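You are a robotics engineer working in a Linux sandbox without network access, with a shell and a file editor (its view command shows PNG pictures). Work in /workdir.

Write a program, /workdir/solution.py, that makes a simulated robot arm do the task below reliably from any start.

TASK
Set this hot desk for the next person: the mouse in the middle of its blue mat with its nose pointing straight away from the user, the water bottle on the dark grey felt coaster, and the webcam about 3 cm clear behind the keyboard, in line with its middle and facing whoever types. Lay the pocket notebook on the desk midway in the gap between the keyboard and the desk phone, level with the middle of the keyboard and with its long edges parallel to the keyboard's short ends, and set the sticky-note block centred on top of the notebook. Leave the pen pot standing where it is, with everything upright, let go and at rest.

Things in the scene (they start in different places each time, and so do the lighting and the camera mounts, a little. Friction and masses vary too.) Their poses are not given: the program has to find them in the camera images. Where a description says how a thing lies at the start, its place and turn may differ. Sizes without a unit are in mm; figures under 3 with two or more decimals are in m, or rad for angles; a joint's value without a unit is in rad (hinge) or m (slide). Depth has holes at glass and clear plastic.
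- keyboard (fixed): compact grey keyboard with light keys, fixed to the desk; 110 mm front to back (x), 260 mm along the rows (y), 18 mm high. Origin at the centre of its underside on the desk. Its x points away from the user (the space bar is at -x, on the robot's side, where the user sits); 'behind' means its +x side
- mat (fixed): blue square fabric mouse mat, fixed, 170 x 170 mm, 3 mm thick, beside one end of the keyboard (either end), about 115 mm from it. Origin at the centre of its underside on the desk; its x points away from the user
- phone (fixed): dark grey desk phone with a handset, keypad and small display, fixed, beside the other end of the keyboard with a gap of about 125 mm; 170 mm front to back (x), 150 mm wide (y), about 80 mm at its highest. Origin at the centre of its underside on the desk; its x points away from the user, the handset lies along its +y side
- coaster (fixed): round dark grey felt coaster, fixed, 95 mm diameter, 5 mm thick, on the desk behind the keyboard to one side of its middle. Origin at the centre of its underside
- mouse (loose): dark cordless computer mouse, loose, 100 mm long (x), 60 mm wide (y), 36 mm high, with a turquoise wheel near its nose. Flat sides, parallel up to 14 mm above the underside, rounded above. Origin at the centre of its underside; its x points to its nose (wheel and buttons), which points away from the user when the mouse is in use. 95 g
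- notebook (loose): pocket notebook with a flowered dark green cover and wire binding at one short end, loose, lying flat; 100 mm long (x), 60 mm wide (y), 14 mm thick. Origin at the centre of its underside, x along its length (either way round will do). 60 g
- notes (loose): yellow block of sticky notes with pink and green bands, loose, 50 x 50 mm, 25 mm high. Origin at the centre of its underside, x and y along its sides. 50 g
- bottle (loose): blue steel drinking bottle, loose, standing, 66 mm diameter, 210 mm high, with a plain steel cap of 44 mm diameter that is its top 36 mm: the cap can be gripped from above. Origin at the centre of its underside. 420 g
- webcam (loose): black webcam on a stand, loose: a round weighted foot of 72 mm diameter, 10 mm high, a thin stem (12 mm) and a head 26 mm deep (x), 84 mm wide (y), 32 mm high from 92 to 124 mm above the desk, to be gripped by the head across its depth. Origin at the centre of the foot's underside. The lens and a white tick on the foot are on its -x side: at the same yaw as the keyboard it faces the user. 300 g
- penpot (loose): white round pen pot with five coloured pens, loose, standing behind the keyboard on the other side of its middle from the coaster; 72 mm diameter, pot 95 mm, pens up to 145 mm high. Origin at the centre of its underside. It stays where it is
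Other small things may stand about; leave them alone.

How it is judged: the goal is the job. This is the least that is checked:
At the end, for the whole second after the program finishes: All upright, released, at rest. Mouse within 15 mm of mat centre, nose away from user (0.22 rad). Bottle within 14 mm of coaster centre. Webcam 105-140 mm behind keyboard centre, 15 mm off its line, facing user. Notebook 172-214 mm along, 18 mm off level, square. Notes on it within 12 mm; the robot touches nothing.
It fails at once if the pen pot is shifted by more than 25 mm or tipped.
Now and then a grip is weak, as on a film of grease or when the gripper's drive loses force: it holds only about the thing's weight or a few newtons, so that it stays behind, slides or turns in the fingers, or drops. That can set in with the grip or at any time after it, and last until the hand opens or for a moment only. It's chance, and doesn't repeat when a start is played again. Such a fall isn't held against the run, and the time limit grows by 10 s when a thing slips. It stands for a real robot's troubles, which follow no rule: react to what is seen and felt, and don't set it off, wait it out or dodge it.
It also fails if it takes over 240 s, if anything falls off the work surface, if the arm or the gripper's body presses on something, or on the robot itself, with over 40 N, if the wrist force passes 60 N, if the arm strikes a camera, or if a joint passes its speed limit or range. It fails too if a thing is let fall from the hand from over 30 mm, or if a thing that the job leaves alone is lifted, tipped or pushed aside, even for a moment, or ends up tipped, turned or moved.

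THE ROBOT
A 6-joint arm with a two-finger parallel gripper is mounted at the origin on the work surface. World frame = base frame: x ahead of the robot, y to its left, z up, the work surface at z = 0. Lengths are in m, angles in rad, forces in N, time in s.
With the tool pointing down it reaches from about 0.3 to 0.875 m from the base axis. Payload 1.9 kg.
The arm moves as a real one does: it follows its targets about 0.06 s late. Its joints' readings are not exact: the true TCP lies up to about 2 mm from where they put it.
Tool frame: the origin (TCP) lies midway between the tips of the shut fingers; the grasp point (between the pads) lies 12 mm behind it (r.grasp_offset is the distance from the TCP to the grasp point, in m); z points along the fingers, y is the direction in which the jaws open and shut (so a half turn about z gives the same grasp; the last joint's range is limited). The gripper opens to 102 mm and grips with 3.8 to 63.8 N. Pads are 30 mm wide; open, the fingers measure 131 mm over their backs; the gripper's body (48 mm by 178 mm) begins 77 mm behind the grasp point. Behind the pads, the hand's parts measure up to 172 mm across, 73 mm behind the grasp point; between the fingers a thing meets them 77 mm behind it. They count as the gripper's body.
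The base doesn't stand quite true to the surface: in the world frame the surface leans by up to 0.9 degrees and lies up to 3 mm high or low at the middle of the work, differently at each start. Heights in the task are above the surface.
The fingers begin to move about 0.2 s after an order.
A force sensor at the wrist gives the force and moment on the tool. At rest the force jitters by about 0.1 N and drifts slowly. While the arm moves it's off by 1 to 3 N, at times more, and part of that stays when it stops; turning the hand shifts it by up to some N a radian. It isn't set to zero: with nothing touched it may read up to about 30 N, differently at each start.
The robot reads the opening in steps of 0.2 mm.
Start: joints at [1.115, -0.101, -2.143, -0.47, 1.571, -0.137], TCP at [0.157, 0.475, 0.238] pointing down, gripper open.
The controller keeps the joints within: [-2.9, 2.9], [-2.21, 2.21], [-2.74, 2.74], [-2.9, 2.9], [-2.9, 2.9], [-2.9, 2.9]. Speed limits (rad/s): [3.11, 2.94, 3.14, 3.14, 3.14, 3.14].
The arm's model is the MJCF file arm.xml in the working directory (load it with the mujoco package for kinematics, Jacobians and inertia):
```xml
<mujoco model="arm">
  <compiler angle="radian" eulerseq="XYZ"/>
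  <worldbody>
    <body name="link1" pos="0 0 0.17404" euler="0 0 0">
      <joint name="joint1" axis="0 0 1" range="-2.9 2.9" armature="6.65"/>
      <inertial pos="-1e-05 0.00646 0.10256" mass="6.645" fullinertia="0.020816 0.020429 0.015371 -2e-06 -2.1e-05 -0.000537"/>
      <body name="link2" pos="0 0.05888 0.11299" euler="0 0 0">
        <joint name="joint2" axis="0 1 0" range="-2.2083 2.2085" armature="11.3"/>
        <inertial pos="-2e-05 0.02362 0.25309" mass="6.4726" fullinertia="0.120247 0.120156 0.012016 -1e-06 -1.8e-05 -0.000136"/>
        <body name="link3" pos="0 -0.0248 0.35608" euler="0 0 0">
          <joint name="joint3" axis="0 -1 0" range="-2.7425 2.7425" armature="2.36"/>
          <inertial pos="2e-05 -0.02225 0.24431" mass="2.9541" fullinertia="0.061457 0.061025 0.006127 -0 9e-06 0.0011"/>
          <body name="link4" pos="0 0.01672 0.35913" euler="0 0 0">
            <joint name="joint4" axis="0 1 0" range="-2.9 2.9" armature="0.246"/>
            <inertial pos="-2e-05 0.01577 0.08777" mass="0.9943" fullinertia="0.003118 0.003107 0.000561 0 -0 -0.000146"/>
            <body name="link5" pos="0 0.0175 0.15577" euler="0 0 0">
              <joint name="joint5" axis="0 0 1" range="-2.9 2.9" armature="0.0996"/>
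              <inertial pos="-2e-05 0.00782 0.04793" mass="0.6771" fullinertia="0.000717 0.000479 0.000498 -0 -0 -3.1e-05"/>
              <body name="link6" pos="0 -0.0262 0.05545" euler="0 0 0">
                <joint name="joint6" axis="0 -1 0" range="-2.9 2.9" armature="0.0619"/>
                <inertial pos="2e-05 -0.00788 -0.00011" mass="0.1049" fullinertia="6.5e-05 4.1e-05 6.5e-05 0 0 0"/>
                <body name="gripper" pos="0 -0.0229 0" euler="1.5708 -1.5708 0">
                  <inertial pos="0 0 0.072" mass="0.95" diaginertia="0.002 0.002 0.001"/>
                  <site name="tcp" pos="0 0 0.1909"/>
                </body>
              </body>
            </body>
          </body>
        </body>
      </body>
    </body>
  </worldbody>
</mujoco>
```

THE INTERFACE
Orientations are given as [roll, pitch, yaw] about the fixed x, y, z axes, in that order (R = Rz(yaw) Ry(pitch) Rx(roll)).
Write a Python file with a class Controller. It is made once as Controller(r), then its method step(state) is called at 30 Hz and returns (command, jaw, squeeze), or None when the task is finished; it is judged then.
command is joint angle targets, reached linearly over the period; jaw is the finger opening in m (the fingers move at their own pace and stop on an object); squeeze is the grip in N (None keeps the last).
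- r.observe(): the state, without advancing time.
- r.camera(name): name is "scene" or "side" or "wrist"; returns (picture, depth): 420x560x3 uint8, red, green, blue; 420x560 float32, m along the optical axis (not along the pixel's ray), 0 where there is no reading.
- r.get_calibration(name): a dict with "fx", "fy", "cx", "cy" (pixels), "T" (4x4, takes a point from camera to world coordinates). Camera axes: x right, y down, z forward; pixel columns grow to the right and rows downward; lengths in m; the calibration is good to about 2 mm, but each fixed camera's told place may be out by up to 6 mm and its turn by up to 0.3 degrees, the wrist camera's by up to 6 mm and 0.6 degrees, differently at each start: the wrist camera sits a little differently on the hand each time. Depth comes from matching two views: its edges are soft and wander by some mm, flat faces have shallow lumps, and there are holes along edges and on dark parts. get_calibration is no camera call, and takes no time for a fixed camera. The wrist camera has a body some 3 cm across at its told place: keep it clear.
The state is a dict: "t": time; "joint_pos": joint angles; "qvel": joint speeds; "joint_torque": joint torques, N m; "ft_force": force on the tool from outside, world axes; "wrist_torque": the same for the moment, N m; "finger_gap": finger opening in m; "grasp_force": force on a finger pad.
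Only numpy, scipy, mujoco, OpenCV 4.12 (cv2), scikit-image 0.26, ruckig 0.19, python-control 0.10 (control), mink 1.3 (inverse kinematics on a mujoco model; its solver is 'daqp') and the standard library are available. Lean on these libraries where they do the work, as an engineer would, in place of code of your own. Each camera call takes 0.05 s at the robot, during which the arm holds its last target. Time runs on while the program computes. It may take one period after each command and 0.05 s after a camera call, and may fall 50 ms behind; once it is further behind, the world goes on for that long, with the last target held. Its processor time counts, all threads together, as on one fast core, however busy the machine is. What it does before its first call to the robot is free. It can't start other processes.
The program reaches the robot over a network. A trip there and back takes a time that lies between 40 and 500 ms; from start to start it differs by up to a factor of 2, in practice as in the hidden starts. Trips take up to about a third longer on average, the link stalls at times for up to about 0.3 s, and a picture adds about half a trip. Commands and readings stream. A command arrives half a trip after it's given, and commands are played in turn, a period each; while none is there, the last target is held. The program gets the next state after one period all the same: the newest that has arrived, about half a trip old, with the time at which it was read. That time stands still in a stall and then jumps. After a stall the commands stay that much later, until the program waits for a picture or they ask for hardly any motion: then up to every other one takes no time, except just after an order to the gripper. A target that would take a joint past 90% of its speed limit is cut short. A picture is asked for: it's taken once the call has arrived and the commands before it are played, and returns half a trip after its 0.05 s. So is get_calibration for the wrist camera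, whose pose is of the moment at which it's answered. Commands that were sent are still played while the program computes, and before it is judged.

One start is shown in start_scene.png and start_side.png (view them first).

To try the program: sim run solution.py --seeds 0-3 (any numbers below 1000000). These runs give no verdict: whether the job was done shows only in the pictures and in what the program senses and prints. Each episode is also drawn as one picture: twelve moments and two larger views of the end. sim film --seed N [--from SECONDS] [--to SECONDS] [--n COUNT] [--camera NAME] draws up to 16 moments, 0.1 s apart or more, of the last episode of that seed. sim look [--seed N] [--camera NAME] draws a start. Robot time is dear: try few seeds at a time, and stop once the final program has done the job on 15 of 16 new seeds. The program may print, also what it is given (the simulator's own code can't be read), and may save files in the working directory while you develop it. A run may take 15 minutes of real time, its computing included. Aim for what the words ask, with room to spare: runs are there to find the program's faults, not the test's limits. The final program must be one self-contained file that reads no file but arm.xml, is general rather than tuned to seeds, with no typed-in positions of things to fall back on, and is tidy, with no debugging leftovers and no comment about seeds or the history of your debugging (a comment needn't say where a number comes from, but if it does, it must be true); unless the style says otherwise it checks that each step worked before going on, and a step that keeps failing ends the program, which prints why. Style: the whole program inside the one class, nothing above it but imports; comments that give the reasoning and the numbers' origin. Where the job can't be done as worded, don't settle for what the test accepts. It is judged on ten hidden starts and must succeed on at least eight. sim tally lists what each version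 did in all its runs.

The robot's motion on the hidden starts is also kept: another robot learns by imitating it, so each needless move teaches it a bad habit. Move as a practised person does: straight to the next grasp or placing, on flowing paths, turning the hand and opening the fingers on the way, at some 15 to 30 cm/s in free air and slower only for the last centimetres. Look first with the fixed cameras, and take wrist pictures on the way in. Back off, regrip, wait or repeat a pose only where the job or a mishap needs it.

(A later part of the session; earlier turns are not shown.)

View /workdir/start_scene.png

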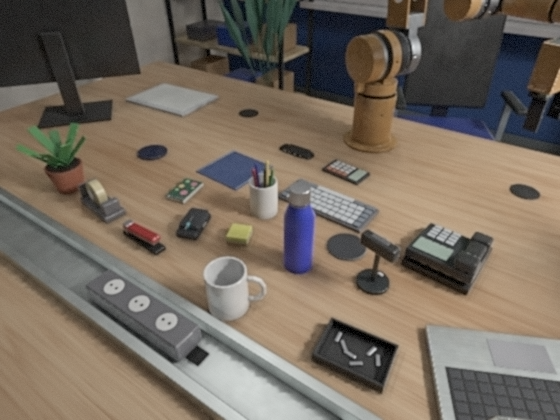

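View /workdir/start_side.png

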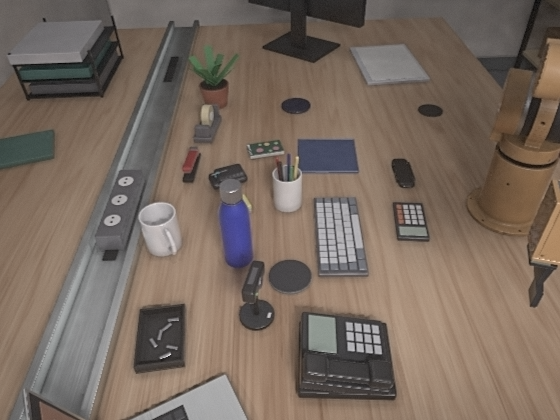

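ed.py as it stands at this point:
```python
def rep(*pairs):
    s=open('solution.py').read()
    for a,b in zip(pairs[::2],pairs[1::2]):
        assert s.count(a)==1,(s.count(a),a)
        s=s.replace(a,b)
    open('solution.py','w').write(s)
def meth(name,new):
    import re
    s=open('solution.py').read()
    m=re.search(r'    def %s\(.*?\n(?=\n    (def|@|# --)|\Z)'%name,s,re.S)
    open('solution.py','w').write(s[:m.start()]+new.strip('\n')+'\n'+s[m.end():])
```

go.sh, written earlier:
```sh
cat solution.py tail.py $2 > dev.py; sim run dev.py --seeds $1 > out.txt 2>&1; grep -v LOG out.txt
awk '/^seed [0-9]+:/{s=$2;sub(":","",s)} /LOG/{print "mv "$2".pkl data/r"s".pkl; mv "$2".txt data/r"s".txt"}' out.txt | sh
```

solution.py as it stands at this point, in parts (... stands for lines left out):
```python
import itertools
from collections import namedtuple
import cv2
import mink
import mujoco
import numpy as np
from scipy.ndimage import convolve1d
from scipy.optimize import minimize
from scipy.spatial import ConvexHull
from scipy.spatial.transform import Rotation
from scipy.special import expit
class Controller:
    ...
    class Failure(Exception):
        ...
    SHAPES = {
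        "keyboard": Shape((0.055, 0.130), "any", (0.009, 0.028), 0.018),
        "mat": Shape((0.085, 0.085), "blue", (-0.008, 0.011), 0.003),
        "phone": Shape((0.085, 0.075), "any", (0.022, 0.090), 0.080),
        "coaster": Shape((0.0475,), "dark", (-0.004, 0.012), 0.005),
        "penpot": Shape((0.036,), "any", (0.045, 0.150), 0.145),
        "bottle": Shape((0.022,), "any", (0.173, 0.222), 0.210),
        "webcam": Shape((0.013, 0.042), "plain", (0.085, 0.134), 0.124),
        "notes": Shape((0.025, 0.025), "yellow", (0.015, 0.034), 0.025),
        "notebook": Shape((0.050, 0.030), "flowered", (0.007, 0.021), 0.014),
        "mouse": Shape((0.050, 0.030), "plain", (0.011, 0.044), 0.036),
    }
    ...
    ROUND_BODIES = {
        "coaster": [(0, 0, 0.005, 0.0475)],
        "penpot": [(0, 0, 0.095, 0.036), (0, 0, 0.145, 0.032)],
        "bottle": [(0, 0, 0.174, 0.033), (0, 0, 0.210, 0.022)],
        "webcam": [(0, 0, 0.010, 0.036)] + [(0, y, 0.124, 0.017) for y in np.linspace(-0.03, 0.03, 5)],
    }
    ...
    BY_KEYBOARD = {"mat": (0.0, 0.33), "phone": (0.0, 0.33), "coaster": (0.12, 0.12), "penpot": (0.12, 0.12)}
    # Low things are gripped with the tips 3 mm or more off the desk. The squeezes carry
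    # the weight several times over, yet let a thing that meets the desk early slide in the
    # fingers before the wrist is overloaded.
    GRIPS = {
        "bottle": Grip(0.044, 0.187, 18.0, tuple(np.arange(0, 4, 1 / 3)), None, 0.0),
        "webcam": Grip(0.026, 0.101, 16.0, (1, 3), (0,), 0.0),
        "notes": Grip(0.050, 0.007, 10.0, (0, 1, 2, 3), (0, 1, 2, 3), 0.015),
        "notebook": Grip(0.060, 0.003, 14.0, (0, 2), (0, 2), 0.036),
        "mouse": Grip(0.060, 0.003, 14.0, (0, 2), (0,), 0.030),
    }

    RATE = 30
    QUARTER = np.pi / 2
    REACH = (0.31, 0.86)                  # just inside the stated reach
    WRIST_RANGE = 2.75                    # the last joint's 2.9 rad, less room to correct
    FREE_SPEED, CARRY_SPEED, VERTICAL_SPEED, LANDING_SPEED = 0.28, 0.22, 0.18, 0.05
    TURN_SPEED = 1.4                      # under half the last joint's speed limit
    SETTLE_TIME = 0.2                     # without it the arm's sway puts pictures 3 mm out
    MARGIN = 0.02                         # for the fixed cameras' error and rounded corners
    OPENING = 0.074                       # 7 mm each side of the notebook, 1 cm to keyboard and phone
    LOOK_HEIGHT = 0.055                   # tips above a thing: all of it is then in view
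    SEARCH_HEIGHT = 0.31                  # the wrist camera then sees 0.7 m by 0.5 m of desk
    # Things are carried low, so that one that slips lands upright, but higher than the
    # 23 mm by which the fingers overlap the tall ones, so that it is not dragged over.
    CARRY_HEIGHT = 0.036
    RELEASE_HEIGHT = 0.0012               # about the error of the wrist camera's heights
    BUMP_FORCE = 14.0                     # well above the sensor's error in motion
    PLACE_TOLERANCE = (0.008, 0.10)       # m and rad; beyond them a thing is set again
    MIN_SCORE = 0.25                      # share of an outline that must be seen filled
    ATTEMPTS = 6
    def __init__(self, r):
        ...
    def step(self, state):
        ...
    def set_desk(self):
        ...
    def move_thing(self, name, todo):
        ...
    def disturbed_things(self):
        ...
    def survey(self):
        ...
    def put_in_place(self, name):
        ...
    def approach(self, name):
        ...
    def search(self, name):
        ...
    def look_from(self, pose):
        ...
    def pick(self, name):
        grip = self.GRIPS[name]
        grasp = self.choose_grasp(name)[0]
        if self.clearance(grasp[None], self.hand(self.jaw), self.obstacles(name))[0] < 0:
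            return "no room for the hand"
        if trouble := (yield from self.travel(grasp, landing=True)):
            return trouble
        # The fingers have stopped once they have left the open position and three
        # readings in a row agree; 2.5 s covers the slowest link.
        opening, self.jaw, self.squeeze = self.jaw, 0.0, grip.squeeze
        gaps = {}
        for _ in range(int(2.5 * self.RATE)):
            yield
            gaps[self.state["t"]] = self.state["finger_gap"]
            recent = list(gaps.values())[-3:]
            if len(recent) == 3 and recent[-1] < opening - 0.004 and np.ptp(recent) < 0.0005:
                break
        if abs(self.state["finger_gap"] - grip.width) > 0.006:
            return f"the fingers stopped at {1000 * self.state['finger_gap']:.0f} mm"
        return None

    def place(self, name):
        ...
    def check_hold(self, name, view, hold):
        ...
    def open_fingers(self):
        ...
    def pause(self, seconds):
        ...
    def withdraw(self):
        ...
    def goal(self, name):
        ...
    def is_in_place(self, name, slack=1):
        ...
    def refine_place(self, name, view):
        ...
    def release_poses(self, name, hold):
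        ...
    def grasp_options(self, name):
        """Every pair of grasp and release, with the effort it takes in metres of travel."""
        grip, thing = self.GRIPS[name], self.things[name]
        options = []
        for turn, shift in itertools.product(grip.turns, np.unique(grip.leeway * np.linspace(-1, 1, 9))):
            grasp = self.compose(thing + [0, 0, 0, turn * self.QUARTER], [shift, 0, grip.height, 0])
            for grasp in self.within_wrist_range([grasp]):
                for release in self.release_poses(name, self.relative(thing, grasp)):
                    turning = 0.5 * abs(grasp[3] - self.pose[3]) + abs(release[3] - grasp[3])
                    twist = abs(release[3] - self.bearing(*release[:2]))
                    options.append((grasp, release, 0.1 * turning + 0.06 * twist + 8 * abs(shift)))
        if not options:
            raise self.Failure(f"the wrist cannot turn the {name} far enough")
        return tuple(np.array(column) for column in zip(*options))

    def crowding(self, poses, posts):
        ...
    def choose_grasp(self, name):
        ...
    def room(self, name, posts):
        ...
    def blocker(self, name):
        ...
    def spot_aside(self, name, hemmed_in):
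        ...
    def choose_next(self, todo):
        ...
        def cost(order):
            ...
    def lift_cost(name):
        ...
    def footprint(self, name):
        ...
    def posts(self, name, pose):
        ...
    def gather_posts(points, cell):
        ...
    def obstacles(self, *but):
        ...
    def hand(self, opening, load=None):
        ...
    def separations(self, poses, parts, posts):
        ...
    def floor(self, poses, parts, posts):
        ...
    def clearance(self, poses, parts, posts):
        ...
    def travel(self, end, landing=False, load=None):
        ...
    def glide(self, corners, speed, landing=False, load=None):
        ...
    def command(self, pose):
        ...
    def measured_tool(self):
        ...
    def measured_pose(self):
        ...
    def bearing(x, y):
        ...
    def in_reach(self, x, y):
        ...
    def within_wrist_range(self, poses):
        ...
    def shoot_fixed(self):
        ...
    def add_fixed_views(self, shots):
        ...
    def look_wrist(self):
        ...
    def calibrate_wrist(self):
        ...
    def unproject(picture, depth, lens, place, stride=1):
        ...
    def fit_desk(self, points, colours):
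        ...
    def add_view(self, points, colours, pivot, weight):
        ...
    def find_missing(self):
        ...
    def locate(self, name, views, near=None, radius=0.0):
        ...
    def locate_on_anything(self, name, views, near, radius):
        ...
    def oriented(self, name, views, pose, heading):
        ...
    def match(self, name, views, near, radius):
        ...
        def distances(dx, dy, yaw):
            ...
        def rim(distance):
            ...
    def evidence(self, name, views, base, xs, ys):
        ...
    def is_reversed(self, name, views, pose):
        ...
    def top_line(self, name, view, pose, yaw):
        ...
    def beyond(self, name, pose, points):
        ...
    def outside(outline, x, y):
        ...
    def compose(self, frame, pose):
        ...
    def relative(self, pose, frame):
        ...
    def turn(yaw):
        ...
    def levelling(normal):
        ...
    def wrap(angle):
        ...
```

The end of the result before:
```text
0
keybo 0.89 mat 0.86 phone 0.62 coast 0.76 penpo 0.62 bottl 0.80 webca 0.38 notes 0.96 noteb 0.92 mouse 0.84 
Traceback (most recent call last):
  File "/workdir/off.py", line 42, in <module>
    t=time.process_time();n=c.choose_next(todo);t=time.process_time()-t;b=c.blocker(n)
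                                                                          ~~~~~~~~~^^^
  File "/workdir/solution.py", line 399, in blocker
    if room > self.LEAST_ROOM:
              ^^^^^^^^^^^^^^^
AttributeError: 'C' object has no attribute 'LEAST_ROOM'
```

```bash
cd /workdir; python - <<'E'
from ed import rep
rep('''    OPENING = 0.074''','''    LEAST_ROOM = 0.005                    # about the error of a place that the fixed cameras give
    OPENING = 0.074''')
E
cat > st.sh <<'E'
python off.py $(seq -f data/s%g.pkl 0 47) > out.txt; grep -B1 -E "<|PARK" out.txt | grep -v '^--' | sed 's/ keybo.*//'; grep -c NEEDS out.txt; grep pkl out.txt | awk '{for(i=4;i<=NF;i+=2)if(!(i in m)||$i<m[i])m[i]=$i}END{for(i=4;i<=22;i+=2)printf "%s %s ",$(i-1),m[i]}'
E
sh st.sh
```

```text
data/s7.pkl 0.65
    webcam [99 69]  bottle [99 99]  notebook [20  6]  mouse [23 99]  notes [10 24] <G bottle 1 11>
data/s19.pkl 0.61
    PARK webcam [-0.063 -0.031  0.     0.   ] mouse [32 99]  bottle [99 99]  webcam [99 57]  notebook [19 14]  notes [38 22] 
data/s30.pkl 0.73
    PARK bottle [-0.017  0.036  0.     0.   ] notebook [20  9]  notes [99 23]  bottle [99 99]  webcam [73 67]  mouse [56 99] 
data/s36.pkl 0.63
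    notebook [-7 11] <G penpot 1 -7> mouse [18 97]  notes [55 24]  webcam [73 29]  bottle [99 99] 
0
keybo 0.82 mat 0.54 phone 0.57 coast 0.64 penpo 0.50 bottl 0.31 webca 0.37 notes 0.63 noteb 0.35 mouse 0.67
```

```bash
cd /workdir; python - <<'E'
from ed import rep
rep('(0, 2), (0, 2), 0.036)','(0, 2), (0, 2), 0.048)','(0, 2), (0,), 0.030)','(0, 2), (0,), 0.036)',
'np.linspace(-1, 1, 9)','np.linspace(-1, 1, 11 if grip.leeway > 0.02 else 5)',
'''                    options.append((grasp, release, 0.1 * turning + 0.06 * twist + 8 * abs(shift)))''',
'''                    # An off-centre grip is the last resort: the thing turns in it if it weakens.
                    lever = 12 * abs(shift) + 800 * shift ** 2
                    options.append((grasp, release, 0.1 * turning + 0.06 * twist + lever))''',
'''        # The fingers have stopped once''','''        # Off the middle, the pads also have to bear the weight's moment.
        lever = np.linalg.norm((grasp - self.things[name])[:2])
        self.jaw, self.squeeze = 0.0, grip.squeeze * (1 + lever / 0.03)
        # The fingers have stopped once''',
'''        opening, self.jaw, self.squeeze = self.jaw, 0.0, grip.squeeze
''','','recent[-1] < opening -','recent[-1] < self.OPENING -')
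E
sh go.sh 7,19,30,36; head -12 data/r36.txt; grep -h -o "desk [-0-9.]*" data/r19.txt | xargs; grep -h -E "match (mat|coaster|keyb|phone)" data/r*.txt
```

```text
seed 7: ran (53.48 s, 0.79 s of it while the program computed)
  peaks (forces smoothed over 0.04 s; joint_speed as a share of its limit): {'wrist_N': 6.48, 'joint_speed': 0.4}
  printed:
    11 webcam (-0.5 1.7 0.0 0.018) sag 0.9 dx 0.0
    20 bottle (0.0 -0.3 0.0 -0.009) sag 0.4 dx 0.0
    29 notebook (1.6 0.2 0.0 -0.007) sag 0.0 dx 0.0
    39 mouse (0.8 0.6 0.0 -0.000) sag 0.1 dx 0.0
    50 notes (-1.1 -0.6 0.0 -0.018) sag 3.4 dx 0.0
    The desk is set.
seed 19: ran (52.65 s, 0.74 s of it while the program computed)
  peaks (forces smoothed over 0.04 s; joint_speed as a share of its limit): {'wrist_N': 4.66, 'joint_speed': 0.47}
  printed:
    13 bottle (-0.1 -0.2 0.0 -0.010) sag 1.2 dx 0.0
    23 webcam (0.3 1.7 0.0 0.004) sag 0.3 dx 0.0
    26 mouse (200.9 134.0 -3.0 0.443) 
    mouse: no room for the hand
    28 bottle (-0.3 -0.3 0.0 0.020) 
    31 mouse (201.0 134.1 -3.0 0.447) 
    mouse: no room for the hand
    33 bottle (-1.0 -0.4 0.0 0.065) 
    35 mouse (201.2 133.5 -3.0 0.440) 
    mouse: no room for the hand
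    38 bottle (-0.0 -0.3 0.0 0.107) 
    40 mouse (200.8 134.4 -3.0 0.423) 
    mouse: no room for the hand
    43 bottle (-0.6 -0.5 0.0 0.115) 
    45 mouse (200.8 134.3 -3.0 0.446) 
    mouse: no room for the hand
    47 bottle (-0.4 -0.4 0.0 0.173) 
    50 mouse (201.1 134.2 -3.0 0.441) 
    mouse: no room for the hand
    Stopped: the mouse is not in place after 6 tries
seed 30: ran (55.74 s, 0.92 s of it while the program computed)
  peaks (forces smoothed over 0.04 s; joint_speed as a share of its limit): {'wrist_N': 5.54, 'joint_speed': 0.53}
  printed:
    14 notebook (1.8 0.2 0.0 0.003) sag 0.0 dx 0.0
    25 notes (-0.4 0.0 0.0 -0.010) sag 0.0 dx 0.0
    34 bottle (0.7 0.3 0.0 0.032) sag 0.0 dx 0.0
    44 webcam (0.7 -1.6 0.0 0.004) sag 0.8 dx 0.0
    52 mouse (0.4 0.1 0.0 -0.015) sag 0.2 dx 0.0
    The desk is set.
seed 36: ran (54.62 s, 0.78 s of it while the program computed)
  peaks (forces smoothed over 0.04 s; joint_speed as a share of its limit): {'wrist_N': 7.36, 'joint_speed': 0.58}
  printed:
    13 notebook (-0.5 0.3 0.0 -0.006) sag 0.0 dx 0.0
    23 notes (0.2 0.5 0.0 0.011) sag 1.6 dx 0.0
    32 webcam (0.6 -2.0 0.0 0.008) sag 0.0 dx 0.0
    43 mouse (0.9 -0.1 0.0 -0.018) sag 0.0 dx 0.0
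    51 bottle (0.3 0.2 0.0 -0.022) sag 0.0 dx 0.0
    The desk is set.
seed 7 drawn, picture: /workdir/pics/film_56_7.png
seed 19 drawn, picture: /workdir/pics/film_56_19.png
seed 30 drawn, picture: /workdir/pics/film_56_30.png
seed 36 drawn, picture: /workdir/pics/film_56_36.png
4 run
1.5 START notebook
5.5   look (632.6 233.2 74.3 -0.275) err (0.4 -0.5 0.9 -0.001) desk 6.7 gap 73.9 f 0.0
5.5   match notebook 0.96 (588.4 244.8 0.0 -0.252) d (2.0 -1.4 0.0 0.023)
11.5   look (460.9 -152.0 39.0 -0.027) err (0.5 -0.3 1.1 -0.000) desk 6.7 gap 59.5 f 36.4
11.5   match keyboard 0.88 (419.2 41.4 0.0 0.001) d (1.0 -2.0 0.0 0.028)
11.5   match phone 0.73 (426.7 -289.0 0.0 -0.030) d (3.9 1.1 0.0 -0.025)
11.5   match notebook 0.39 (412.5 -151.5 36.0 -0.009) d (-0.5 -0.8 0.0 0.018)
11.5   hold (-48.0 0.0 -3.0 0.000) (-48.0 0.0 -3.0 0.000) sag 0.0 dx 0.0 ()
13.2   look (467.4 -151.3 3.4 0.001) err (0.0 0.0 0.1 0.000) desk 7.5 gap 73.9 f 0.0
13.2   match notebook 0.42 (418.8 -151.0 0.0 -0.005) d (-0.5 0.3 0.0 -0.006)
13.2 END notebook None (-0.5 0.3 0.0 -0.006)
13.2 START notes
desk -3.3 desk -3.8 desk -3.5 desk -3.9 desk -3.5 desk -3.5 desk -3.8 desk -3.6 desk -3.4 desk -3.7 desk -3.4 desk -3.8 desk -3.3 desk -3.7 desk -3.4 desk -3.1 desk -3.4
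11.1   match coaster 0.82 (559.0 -105.1 0.0 -0.017) d (-3.6 -1.6 0.0 0.041)
20.9   match keyboard 0.93 (452.8 22.8 0.0 -0.067) d (0.0 2.0 0.0 0.021)
12.7   match keyboard 0.87 (425.7 -9.4 0.0 0.013) d (0.1 -1.3 0.0 -0.000)
12.7   match phone 0.81 (422.0 321.8 0.0 0.017) d (-8.3 2.7 0.0 -0.025)
32.1   match coaster 0.95 (545.4 -132.9 0.0 0.099) d (-3.5 -1.8 0.0 0.081)
41.9   match keyboard 0.94 (423.3 -10.8 0.0 0.024) d (-2.4 -1.3 0.0 0.011)
50.4   match mat 0.89 (444.4 -332.3 0.0 -0.008) d (-3.6 0.3 0.0 0.012)
11.5   match keyboard 0.88 (419.2 41.4 0.0 0.001) d (1.0 -2.0 0.0 0.028)
11.5   match phone 0.73 (426.7 -289.0 0.0 -0.030) d (3.9 1.1 0.0 -0.025)
30.5   match keyboard 0.92 (421.0 40.6 0.0 -0.018) d (1.8 -0.8 0.0 -0.019)
40.9   match mat 0.95 (430.4 364.4 0.0 0.019) d (0.9 -3.0 0.0 0.012)
49.5   match coaster 0.96 (535.1 -90.1 0.0 0.020) d (1.2 -0.7 0.0 0.019)
9.6   match keyboard 0.91 (431.3 -5.4 0.0 -0.030) d (1.8 -3.7 0.0 0.013)
18.2   match coaster 0.94 (549.9 115.4 0.0 0.016) d (-1.9 -3.2 0.0 0.040)
27.5   match keyboard 0.89 (429.6 -3.6 0.0 -0.043) d (-1.7 1.8 0.0 -0.014)
27.5   match phone 0.67 (418.5 -326.1 0.0 -0.092) d (-9.8 -2.5 0.0 0.006)
37.6   match mat 0.94 (461.1 324.0 0.0 -0.006) d (-0.8 -2.2 0.0 0.012)
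```

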